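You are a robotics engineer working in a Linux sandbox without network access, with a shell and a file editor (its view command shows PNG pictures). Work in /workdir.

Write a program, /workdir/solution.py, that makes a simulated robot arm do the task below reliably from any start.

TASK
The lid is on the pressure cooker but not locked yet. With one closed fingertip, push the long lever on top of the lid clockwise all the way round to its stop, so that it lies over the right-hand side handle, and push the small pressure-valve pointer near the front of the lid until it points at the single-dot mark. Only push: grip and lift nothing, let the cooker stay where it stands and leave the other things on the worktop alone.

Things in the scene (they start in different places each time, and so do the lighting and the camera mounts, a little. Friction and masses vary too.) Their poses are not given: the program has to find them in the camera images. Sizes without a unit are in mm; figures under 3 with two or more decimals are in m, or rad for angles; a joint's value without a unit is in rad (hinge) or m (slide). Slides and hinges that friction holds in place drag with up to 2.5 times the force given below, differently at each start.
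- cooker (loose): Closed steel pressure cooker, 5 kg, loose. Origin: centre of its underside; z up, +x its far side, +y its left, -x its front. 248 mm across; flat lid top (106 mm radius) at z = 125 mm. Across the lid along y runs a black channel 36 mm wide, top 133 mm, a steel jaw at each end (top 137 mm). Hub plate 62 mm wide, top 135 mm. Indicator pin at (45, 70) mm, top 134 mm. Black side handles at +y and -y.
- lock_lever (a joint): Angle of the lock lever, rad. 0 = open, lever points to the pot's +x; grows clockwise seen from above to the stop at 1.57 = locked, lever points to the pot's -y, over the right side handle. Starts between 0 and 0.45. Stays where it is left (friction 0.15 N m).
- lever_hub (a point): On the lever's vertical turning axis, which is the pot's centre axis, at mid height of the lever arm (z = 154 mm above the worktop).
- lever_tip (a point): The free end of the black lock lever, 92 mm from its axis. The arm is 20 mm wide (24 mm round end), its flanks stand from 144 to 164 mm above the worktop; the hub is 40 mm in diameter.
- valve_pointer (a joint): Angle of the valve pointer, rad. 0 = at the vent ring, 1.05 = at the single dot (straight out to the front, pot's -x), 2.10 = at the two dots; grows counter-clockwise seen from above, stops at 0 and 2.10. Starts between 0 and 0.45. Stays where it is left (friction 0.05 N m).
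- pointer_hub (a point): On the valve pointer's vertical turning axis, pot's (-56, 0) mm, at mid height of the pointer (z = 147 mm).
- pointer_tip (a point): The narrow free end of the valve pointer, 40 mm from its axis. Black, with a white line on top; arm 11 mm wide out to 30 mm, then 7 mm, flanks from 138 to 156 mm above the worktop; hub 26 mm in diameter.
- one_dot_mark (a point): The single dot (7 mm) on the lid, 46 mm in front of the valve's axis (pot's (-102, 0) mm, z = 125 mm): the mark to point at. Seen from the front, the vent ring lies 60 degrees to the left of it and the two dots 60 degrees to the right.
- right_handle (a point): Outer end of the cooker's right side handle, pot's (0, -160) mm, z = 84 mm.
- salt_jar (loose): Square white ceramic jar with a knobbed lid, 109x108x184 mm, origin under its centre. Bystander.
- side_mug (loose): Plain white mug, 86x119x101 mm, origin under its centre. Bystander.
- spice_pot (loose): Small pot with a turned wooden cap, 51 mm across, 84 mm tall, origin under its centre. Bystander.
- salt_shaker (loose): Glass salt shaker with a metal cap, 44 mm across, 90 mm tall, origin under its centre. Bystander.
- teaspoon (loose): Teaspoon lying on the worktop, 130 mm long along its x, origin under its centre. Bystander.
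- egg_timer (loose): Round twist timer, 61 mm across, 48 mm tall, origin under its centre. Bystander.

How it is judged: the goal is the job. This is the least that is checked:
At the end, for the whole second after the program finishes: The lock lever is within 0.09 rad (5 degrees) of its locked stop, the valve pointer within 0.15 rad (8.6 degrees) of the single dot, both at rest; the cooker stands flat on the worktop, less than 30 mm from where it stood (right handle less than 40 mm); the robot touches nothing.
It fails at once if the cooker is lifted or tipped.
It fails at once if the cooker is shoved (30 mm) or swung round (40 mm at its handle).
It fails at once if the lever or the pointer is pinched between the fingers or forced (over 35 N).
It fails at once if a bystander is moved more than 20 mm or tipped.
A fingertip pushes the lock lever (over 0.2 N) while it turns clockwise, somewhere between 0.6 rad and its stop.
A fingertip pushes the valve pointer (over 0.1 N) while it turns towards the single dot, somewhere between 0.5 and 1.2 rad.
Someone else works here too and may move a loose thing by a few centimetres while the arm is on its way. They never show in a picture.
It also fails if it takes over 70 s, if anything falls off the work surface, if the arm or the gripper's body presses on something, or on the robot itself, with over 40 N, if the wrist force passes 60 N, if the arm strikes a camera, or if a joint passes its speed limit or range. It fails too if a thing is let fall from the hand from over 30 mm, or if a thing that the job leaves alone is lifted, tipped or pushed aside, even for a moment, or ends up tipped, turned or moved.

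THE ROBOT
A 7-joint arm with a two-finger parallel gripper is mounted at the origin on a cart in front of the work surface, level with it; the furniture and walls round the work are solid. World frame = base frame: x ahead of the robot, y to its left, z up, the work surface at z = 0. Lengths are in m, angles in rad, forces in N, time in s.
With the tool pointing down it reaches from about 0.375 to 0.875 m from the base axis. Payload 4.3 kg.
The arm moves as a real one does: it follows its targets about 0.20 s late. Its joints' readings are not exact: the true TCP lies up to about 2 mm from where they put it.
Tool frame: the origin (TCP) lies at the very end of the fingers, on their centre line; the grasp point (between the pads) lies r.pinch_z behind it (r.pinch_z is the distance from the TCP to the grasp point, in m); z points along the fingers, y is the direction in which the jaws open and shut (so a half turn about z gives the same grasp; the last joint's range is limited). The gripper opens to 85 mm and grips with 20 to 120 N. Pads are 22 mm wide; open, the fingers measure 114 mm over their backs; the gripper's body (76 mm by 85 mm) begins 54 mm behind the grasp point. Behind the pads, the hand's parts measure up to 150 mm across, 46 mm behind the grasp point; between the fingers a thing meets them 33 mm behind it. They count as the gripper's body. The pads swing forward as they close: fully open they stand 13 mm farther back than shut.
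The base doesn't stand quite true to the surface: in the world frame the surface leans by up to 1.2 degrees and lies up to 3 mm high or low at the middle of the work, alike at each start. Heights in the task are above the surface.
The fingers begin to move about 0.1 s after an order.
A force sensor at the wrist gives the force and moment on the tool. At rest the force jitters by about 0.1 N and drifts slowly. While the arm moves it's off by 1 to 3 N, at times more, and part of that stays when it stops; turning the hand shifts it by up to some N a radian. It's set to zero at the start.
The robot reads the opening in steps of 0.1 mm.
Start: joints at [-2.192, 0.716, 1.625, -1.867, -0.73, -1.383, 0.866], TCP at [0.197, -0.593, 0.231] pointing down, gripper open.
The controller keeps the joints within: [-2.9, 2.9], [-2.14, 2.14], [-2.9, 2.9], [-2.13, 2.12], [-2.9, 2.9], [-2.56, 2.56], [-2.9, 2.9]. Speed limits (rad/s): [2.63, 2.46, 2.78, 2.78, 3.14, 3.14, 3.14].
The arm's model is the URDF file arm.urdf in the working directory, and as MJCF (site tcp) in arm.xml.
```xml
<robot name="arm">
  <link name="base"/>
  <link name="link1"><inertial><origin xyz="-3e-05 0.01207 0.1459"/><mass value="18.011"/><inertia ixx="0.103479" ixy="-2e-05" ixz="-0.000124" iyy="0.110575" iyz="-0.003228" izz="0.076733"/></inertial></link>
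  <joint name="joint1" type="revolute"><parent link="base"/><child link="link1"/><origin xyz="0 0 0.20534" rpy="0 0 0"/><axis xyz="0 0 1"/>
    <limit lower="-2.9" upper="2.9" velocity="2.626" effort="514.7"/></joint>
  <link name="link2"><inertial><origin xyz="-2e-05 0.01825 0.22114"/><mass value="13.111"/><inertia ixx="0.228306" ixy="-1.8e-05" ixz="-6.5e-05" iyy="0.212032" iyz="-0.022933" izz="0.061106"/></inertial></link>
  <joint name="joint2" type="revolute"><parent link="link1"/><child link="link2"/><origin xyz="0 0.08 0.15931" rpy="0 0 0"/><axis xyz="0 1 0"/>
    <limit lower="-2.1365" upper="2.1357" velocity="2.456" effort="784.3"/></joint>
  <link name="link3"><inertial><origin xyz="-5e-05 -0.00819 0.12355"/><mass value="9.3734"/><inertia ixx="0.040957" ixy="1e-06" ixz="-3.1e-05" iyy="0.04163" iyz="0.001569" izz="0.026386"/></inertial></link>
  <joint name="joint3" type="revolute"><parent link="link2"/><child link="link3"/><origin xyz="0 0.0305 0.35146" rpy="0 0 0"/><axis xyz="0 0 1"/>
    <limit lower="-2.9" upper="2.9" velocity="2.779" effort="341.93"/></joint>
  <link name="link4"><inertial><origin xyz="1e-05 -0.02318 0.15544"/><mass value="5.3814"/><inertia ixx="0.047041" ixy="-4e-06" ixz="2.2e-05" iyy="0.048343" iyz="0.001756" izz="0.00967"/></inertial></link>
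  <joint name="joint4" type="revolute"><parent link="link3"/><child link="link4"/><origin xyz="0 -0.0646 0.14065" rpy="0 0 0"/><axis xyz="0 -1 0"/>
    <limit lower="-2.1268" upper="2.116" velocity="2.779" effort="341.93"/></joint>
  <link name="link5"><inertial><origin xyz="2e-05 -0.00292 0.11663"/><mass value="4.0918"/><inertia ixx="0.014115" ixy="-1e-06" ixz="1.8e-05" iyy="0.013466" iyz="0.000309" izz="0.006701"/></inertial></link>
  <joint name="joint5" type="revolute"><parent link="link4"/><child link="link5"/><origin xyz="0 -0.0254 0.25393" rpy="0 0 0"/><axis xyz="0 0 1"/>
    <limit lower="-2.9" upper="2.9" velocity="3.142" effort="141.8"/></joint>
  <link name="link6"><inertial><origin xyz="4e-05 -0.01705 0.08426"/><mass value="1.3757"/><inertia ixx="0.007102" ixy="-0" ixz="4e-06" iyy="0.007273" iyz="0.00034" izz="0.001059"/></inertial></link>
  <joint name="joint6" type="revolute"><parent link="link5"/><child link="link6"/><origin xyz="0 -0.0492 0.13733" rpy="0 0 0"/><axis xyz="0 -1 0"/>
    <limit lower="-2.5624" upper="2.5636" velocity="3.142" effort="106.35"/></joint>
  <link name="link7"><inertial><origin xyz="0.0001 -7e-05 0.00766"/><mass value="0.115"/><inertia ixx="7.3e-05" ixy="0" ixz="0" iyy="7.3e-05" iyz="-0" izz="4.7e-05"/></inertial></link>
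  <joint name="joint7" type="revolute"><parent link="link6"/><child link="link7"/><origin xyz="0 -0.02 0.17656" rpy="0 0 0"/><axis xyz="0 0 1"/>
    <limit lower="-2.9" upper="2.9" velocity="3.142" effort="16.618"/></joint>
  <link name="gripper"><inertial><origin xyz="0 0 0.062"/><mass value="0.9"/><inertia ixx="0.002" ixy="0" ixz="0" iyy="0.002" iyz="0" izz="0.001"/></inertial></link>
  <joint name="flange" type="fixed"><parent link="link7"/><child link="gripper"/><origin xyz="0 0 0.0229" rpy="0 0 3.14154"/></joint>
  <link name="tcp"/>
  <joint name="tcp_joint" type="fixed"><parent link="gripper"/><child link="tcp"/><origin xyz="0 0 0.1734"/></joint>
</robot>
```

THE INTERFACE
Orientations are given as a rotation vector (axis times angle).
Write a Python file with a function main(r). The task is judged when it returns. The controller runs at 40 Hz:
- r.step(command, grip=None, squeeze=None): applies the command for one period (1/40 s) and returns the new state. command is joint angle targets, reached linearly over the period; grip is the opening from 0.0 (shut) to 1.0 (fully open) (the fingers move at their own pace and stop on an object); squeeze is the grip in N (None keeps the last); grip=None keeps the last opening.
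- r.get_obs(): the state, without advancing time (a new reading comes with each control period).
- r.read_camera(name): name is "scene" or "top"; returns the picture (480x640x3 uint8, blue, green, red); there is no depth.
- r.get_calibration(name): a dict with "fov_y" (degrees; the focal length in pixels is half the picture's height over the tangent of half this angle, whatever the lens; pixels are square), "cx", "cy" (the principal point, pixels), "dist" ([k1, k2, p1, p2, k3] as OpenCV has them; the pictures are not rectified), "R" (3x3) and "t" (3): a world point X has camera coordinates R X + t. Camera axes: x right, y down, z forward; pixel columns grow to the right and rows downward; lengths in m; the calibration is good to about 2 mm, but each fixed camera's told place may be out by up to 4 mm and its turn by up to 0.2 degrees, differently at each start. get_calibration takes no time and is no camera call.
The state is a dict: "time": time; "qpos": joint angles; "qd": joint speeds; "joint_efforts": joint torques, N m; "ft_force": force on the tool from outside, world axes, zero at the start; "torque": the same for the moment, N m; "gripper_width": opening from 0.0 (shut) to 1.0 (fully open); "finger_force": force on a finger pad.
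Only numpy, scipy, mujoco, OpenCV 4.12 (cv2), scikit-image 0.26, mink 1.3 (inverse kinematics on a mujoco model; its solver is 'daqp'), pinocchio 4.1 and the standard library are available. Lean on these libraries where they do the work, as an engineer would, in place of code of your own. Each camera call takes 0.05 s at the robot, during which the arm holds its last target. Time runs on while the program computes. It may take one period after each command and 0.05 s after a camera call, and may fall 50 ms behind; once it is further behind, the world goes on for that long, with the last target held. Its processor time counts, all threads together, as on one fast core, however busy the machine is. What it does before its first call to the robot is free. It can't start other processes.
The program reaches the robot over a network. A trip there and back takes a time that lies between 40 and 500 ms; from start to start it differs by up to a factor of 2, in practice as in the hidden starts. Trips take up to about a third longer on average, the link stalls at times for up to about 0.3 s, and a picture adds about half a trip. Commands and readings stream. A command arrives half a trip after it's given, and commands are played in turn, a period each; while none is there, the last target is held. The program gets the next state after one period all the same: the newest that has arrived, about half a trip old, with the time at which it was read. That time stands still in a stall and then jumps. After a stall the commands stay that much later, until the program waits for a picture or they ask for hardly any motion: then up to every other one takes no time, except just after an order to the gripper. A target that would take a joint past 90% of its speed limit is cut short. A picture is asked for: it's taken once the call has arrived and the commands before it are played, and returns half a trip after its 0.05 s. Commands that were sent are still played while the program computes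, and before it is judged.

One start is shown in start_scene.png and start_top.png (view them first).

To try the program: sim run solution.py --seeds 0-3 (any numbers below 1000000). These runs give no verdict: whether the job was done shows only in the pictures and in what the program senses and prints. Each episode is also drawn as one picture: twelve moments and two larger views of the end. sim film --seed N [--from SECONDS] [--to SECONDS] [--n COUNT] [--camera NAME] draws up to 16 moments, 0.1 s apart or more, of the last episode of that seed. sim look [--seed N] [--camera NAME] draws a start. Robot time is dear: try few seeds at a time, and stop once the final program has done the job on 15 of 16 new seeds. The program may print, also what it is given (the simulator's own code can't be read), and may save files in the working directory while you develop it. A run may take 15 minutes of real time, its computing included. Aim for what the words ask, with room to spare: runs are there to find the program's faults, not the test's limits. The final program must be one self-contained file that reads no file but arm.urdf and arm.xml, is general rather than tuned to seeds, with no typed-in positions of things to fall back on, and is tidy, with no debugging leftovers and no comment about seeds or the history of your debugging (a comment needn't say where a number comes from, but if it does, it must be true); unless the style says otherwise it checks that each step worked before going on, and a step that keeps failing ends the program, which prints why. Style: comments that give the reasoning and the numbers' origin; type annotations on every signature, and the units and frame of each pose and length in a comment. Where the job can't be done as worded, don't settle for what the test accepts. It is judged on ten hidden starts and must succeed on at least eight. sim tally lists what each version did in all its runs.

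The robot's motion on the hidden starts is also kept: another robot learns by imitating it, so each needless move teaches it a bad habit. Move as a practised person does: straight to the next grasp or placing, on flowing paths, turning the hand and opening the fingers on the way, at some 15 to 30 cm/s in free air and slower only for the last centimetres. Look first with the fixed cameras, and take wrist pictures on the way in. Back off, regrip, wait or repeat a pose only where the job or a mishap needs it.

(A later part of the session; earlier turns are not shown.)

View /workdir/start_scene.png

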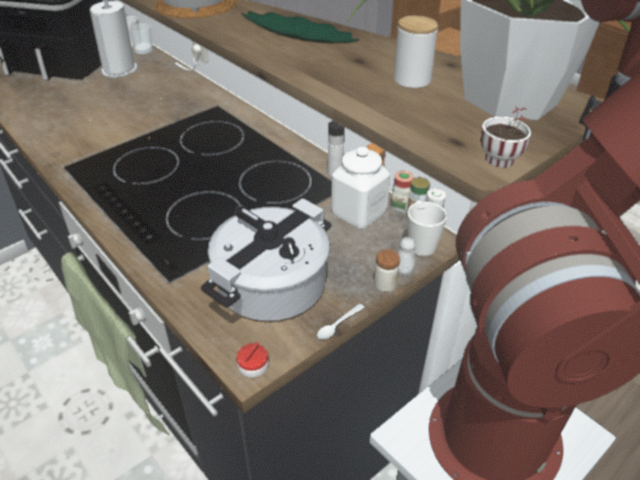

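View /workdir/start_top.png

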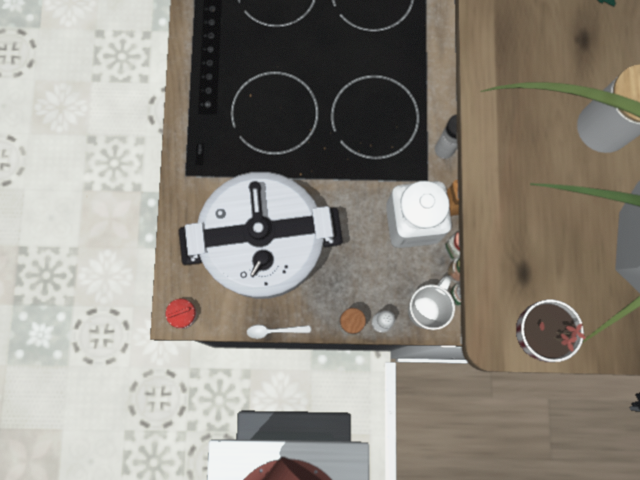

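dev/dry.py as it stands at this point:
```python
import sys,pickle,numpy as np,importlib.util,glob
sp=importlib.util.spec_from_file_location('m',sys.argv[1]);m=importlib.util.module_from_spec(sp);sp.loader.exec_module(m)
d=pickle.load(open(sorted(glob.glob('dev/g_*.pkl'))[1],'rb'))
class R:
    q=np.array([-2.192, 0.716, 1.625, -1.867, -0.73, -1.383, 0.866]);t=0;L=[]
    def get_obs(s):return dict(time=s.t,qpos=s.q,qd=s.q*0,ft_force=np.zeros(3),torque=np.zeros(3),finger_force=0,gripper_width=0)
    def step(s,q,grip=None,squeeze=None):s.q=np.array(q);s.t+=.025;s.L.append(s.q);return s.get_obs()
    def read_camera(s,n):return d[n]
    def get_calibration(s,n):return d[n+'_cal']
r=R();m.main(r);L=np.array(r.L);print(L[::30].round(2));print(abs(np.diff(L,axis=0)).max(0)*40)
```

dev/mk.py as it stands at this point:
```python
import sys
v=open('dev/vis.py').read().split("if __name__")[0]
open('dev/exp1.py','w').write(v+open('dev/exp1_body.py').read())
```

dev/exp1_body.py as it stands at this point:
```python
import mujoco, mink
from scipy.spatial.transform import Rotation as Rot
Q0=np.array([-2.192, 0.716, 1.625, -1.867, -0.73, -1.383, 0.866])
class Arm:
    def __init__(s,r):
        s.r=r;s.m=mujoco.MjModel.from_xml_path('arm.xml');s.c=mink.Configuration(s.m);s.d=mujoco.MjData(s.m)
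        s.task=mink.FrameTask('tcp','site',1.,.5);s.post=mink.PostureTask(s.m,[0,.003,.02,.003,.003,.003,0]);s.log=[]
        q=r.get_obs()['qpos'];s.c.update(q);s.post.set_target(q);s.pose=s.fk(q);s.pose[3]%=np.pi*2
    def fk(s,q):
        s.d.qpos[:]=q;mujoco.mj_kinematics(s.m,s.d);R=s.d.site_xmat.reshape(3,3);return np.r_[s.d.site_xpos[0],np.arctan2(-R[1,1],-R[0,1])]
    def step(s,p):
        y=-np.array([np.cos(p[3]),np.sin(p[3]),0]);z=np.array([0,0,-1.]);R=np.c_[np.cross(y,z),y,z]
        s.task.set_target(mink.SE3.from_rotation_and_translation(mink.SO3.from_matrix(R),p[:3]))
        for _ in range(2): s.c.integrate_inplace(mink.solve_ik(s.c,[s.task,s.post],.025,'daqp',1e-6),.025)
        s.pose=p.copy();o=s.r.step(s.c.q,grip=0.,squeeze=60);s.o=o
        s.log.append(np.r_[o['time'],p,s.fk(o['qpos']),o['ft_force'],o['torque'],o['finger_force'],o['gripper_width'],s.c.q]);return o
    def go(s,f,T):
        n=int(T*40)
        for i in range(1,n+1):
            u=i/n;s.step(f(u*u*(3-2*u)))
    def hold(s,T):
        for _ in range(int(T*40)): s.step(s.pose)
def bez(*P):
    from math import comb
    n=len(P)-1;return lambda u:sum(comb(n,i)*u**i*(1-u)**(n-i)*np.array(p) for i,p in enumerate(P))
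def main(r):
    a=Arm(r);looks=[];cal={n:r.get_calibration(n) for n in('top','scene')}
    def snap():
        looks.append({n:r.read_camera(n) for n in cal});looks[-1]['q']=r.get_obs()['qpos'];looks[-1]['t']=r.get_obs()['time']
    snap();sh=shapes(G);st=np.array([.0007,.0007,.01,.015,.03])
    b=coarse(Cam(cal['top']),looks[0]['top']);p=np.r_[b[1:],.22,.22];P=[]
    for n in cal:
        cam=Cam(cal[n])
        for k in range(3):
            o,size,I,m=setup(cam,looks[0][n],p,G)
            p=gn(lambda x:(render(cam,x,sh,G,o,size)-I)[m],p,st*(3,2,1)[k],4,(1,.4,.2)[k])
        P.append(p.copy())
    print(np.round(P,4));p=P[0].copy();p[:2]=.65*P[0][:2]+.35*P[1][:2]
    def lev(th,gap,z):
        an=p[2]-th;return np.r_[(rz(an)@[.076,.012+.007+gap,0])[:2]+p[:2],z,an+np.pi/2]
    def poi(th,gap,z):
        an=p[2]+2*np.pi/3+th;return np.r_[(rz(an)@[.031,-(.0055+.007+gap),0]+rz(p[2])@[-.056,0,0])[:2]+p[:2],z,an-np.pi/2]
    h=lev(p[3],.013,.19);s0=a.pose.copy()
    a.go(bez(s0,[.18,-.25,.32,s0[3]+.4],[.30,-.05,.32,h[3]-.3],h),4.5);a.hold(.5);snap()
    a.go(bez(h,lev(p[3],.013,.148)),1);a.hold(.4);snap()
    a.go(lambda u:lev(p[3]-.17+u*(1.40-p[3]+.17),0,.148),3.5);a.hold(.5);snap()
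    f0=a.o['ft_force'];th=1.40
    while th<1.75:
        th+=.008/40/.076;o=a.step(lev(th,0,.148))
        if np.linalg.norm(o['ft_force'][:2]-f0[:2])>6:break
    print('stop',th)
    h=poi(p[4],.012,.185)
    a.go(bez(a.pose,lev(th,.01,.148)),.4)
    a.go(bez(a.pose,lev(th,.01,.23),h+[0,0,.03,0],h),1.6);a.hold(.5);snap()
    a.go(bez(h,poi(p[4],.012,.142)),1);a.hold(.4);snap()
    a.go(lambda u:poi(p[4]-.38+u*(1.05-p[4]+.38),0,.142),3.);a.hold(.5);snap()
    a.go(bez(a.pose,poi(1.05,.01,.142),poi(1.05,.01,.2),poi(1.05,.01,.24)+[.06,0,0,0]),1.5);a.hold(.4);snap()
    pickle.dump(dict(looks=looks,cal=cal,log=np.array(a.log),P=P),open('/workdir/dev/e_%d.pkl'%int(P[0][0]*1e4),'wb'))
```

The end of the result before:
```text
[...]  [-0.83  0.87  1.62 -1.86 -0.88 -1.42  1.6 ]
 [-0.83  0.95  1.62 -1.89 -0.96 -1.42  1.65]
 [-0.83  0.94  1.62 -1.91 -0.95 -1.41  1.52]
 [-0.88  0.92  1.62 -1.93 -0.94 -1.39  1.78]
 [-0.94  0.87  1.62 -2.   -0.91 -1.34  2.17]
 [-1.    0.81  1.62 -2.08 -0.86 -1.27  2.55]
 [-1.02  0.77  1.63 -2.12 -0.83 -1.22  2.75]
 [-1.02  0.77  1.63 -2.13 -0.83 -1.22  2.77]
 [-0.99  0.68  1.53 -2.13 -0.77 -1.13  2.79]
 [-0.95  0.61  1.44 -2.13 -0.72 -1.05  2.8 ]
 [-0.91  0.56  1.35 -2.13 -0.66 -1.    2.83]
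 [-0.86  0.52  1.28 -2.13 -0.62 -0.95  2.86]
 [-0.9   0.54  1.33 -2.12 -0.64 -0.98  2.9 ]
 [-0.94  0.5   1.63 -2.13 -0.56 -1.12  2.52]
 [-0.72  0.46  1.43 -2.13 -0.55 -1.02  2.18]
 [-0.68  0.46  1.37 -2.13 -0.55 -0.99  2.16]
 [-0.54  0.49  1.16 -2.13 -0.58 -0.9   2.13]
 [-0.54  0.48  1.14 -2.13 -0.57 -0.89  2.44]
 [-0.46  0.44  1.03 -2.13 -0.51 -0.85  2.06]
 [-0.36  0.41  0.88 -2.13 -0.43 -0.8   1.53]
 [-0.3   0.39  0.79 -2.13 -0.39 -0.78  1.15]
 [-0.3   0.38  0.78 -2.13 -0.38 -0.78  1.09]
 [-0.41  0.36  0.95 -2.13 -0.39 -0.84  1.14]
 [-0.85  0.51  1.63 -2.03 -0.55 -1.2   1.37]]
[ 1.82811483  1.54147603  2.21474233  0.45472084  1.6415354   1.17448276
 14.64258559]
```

```bash
cd /workdir; cat > dev/kin.py <<'E'
import numpy as np,mujoco
from scipy.optimize import least_squares
m=mujoco.MjModel.from_xml_path('arm.xml');d=mujoco.MjData(m)
def ik(p,q3,q0):
    y=-np.array([np.cos(p[3]),np.sin(p[3]),0]);z=np.array([0,0,-1.]);R=np.c_[np.cross(y,z),y,z]
    def f(q):
        d.qpos[:]=q;mujoco.mj_kinematics(m,d);return np.r_[d.site_xpos[0]-p[:3],(d.site_xmat[0]-R.ravel())*.3,q[2]-q3]
    q=least_squares(f,q0).x;f(q);return q,d.xpos[4].copy()
for p in ([.43,.03,.142,1.57],[.46,.03,.142,1.57],[.50,.03,.142,1.57],[.53,-.08,.148,-.45],[.62,.05,.148,1.7],[.26,-.3,.29,.8],[.28,-.33,.33,.8]):
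    print(p)
    for q3 in(-.4,0,.4,.8,1.2,1.6):
        q,e=ik(np.array(p),q3,[np.arctan2(p[1],p[0])-q3*.6,.3,q3,-2,0,-1,1]);print('  ',q.round(2),e.round(2))
E
python dev/kin.py
```

```text
[0.43, 0.03, 0.142, 1.57]
   [ 0.48  0.52 -0.4  -1.95  0.3  -0.72 -0.1 ] [0.18 0.15 0.8 ]
   [ 0.18  0.38  0.   -2.08 -0.   -0.67  0.18] [0.17 0.08 0.82]
   [-0.14  0.3   0.4  -2.21 -0.19 -0.66  0.39] [0.18 0.03 0.83]
   [-0.46  0.26  0.8  -2.32 -0.3  -0.66  0.57] [ 0.18 -0.02  0.83]
   [-0.76  0.25  1.2  -2.41 -0.38 -0.68  0.74] [ 0.19 -0.06  0.83]
   [-1.02  0.31  1.6  -2.47 -0.48 -0.74  0.95] [ 0.21 -0.12  0.81]
[0.46, 0.03, 0.142, 1.57]
   [ 0.46  0.57 -0.4  -1.87  0.31 -0.76 -0.11] [0.2  0.15 0.79]
   [ 0.17  0.43 -0.   -2.01 -0.   -0.71  0.17] [0.19 0.08 0.81]
   [-0.15  0.35  0.4  -2.14 -0.21 -0.69  0.39] [0.2  0.02 0.82]
   [-0.46  0.31  0.8  -2.25 -0.35 -0.7   0.58] [ 0.2  -0.03  0.82]
   [-0.75  0.32  1.2  -2.34 -0.45 -0.73  0.78] [ 0.21 -0.08  0.81]
   [-1.01  0.42  1.6  -2.41 -0.58 -0.84  1.01] [ 0.23 -0.16  0.79]
[0.5, 0.03, 0.142, 1.57]
   [ 0.43  0.63 -0.4  -1.76  0.32 -0.82 -0.12] [0.22 0.16 0.78]
   [ 0.16  0.49 -0.   -1.9  -0.   -0.76  0.16] [0.22 0.08 0.8 ]
   [-0.15  0.41  0.4  -2.03 -0.23 -0.74  0.39] [0.22 0.02 0.81]
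   [-0.46  0.38  0.8  -2.15 -0.39 -0.76  0.6 ] [ 0.23 -0.04  0.8 ]
   [-0.75  0.41  1.2  -2.24 -0.53 -0.82  0.81] [ 0.24 -0.11  0.79]
   [-0.98  0.56  1.6  -2.31 -0.69 -0.98  1.06] [ 0.27 -0.2   0.75]
[0.53, -0.08, 0.148, -0.45]
   [ 0.2   0.67 -0.4  -1.66  0.32 -0.88  1.69] [0.27 0.11 0.77]
   [-0.06  0.53 -0.   -1.8   0.   -0.82  1.96] [0.25 0.03 0.79]
   [-0.36  0.45  0.4  -1.93 -0.24 -0.8   2.19] [ 0.24 -0.04  0.8 ]
   [-0.66  0.43  0.8  -2.05 -0.42 -0.83  2.4 ] [ 0.23 -0.1   0.79]
   [-0.94  0.47  1.2  -2.15 -0.57 -0.9   2.62] [ 0.23 -0.17  0.78]
   [-1.17  0.65  1.6  -2.21 -0.75 -1.09  2.87] [ 0.24 -0.28  0.72]
[0.62, 0.05, 0.148, 1.7]
   [ 0.38  0.81 -0.4  -1.4   0.34 -1.01 -0.22] [0.29 0.17 0.72]
   [ 0.16  0.67  0.   -1.54 -0.   -0.94  0.03] [0.29 0.09 0.75]
   [-0.11  0.59  0.4  -1.68 -0.27 -0.93  0.26] [0.3  0.02 0.76]
   [-0.39  0.58  0.8  -1.81 -0.49 -0.97  0.48] [ 0.31 -0.06  0.75]
   [-0.65  0.65  1.2  -1.91 -0.7  -1.08  0.71] [ 0.33 -0.14  0.72]
   [-0.84  0.87  1.6  -1.97 -0.91 -1.34  0.93] [ 0.36 -0.24  0.63]
[0.26, -0.3, 0.29, 0.8]
   [-0.39  0.22 -0.4  -1.88  0.1  -1.06 -0.05] [0.1  0.02 0.85]
   [-0.73  0.11  0.   -1.97 -0.   -1.06  0.04] [ 0.07 -0.    0.85]
   [-1.11  0.02  0.4  -2.07 -0.01 -1.05  0.07] [ 0.06 -0.01  0.86]
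   [-1.48 -0.07  0.8  -2.15  0.06 -1.04  0.06] [ 0.07 -0.01  0.86]
   [-1.89 -0.2   1.2  -2.19  0.22 -1.03 -0.04] [0.1  0.01 0.86]
   [-2.4  -0.47  1.6  -2.15  0.54 -1.08 -0.32] [0.2  0.03 0.83]
[0.28, -0.33, 0.33, 0.8]
   [-0.42  0.25 -0.4  -1.72  0.11 -1.19 -0.08] [0.11 0.01 0.85]
   [-0.75  0.14  0.   -1.82 -0.   -1.18  0.02] [ 0.08 -0.01  0.85]
   [-1.12  0.05  0.4  -1.92 -0.02 -1.17  0.06] [ 0.07 -0.02  0.85]
   [-1.49 -0.03  0.8  -2.    0.03 -1.16  0.07] [ 0.07 -0.03  0.86]
   [-1.9  -0.15  1.2  -2.05  0.16 -1.15  0.  ] [ 0.09 -0.01  0.86]
   [-2.42 -0.42  1.6  -2.01  0.46 -1.19 -0.24] [0.18 0.01 0.84]
```

```bash
cd /workdir; python - <<'E'
s=open('dev/exp1_body.py').read()
s=s.replace("[0,.003,.02,.003,.003,.003,0]","[0,0,.3,0,0,0,0]")
s=s.replace("s.pose=s.fk(q);s.pose[3]%=np.pi*2","s.pose=s.fk(q);s.e0=q[2];s.n=0")
s=s.replace("        y=-np.array","        s.n+=1;u=min(1,s.n/140);s.post.set_target(np.eye(7)[2]*s.e0*(1-u*u*(3-2*u)))\n        y=-np.array")
s=s.replace("[.18,-.25,.32,s0[3]+.4],[.30,-.05,.32,h[3]-.3]","[.19,-.25,.32,s0[3]+.4],[.32,-.08,.32,h[3]-.3]")
open('dev/exp1_body.py','w').write(s)
E
python dev/mk.py; python dev/dry.py dev/exp1.py | cut -c1-80 | (head -9; tail -2); rm dev/e_*.pkl; sim run dev/exp1.py --seeds 0-1; ls pics dev
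```

```text
[[ 0.5665  0.0602 -0.3666  0.2473  0.2384]
 [ 0.569   0.0578 -0.374   0.231   0.2852]]
stop 1.7526315789473546
[[-2.19  0.72  1.62 -1.87 -0.73 -1.38  0.87]
 [-2.16  0.36  1.42 -2.   -0.4  -1.12  0.6 ]
 [-1.77 -0.04  0.96 -2.13  0.04 -1.04  0.19]
 [-0.87 -0.07  0.45 -2.13  0.04 -1.08  0.45]
 [-0.1   0.2   0.08 -1.93 -0.02 -1.01  0.78]
 [ 0.11  0.52  0.   -1.59 -0.   -1.03  0.78]
seed 0: ran (24.64 s, 0.35 s of it while the program computed)
  peaks (forces smoothed over 0.04 s; joint_speed as a share of its limit): {'wrist_N': 8.41, 'joint_speed': 0.5}
  printed:
    [[ 0.5661  0.0054 -0.1086  0.0708  0.2984]
     [ 0.5569  0.0052 -0.1082  0.0742  0.2972]]
    stop 1.5368421052631525
seed 1: ran (24.28 s, 0.36 s of it while the program computed)
  peaks (forces smoothed over 0.04 s; joint_speed as a share of its limit): {'wrist_N': 10.09, 'joint_speed': 0.51}
  printed:
    [[ 0.5665  0.0602 -0.3666  0.2473  0.2384]
     [ 0.569   0.0578 -0.374   0.231   0.2852]]
    stop 1.5052631578947326
seed 0 drawn, picture: /workdir/pics/film_6_0.png
seed 1 drawn, picture: /workdir/pics/film_6_1.png
2 run
dev:
a.png
b.png
c.png
dry.py
e_5661.pkl
e_5664.pkl
exp1.py
exp1_body.py
g_212590.pkl
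g_390129.pkl
g_53.pkl
g_634060.pkl
grab.py
kin.py
mk.py
rect.py
show.py
tri.py
vis.py

pics:
film_6_0.png
film_6_1.png
```

```bash
cd /workdir; python -c "import matplotlib; print(matplotlib.__version__)"; cat > dev/sh2.py <<'E'
import pickle,glob,cv2,numpy as np,sys
def plot(series,W=1500,H=260):
    im=np.full((H,W,3),255,np.uint8);t=series[0][0];lo=min(s[1].min() for s in series);hi=max(s[1].max() for s in series)
    X=lambda x:(x-t[0])/(t[-1]-t[0])*(W-1);Y=lambda y:(hi-y)/(hi-lo+1e-9)*(H-11)+5
    for x in range(int(t[0])+1,int(t[-1])+1):cv2.line(im,(int(X(x)),0),(int(X(x)),H),(220,)*3);cv2.putText(im,str(x),(int(X(x)),H-3),0,.4,(0,0,0))
    stp=10**np.floor(np.log10((hi-lo)/2+1e-9))
    for y in np.arange(np.ceil(lo/stp)*stp,hi,stp):cv2.line(im,(0,int(Y(y))),(W,int(Y(y))),(220,)*3);cv2.putText(im,'%.3g'%y,(0,int(Y(y))),0,.35,(0,0,0))
    for (t,y),c in zip(series,[(0,0,255),(0,150,0),(255,0,0),(0,0,0)]):cv2.polylines(im,[np.c_[X(t),Y(y)].astype(np.int32)],False,c)
    return im
if __name__=='__main__':
  fs=sorted(glob.glob('dev/e_*.pkl'));pl=[];rows=[]
  for f in fs:
    d=pickle.load(open(f,'rb'));L=d['log'];t=L[:,0]
    pl+=[plot([(t,L[:,9+i]) for i in range(3)],H=400),plot([(t,L[:,12+i]) for i in range(3)]),plot([(t,1000*(L[:,1+i]-L[:,5+i]).clip(-.015,.015)) for i in range(3)],H=200)]
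    ims=[cv2.resize(l['scene'][110:290,190:370],None,fx=2.2,fy=2.2,interpolation=cv2.INTER_CUBIC) for l in d['looks']]
    rows+=[np.hstack(ims[:4]),np.hstack(ims[4:]),np.hstack([cv2.resize(d['looks'][i]['top'][100:340,170:410],(396,396)) for i in(1,4,6,7)])]
  cv2.imwrite('dev/a.png',np.vstack(pl));cv2.imwrite('dev/b.png',np.vstack(rows))
E
python dev/sh2.py
```

View /workdir/pics/film_6_0.png

View /workdir/dev/a.png

View /workdir/dev/b.png

```text
Traceback (most recent call last):
  File "<string>", line 1, in <module>
    import matplotlib; print(matplotlib.__version__)
    ^^^^^^^^^^^^^^^^^
ModuleNotFoundError: No module named 'matplotlib'
```

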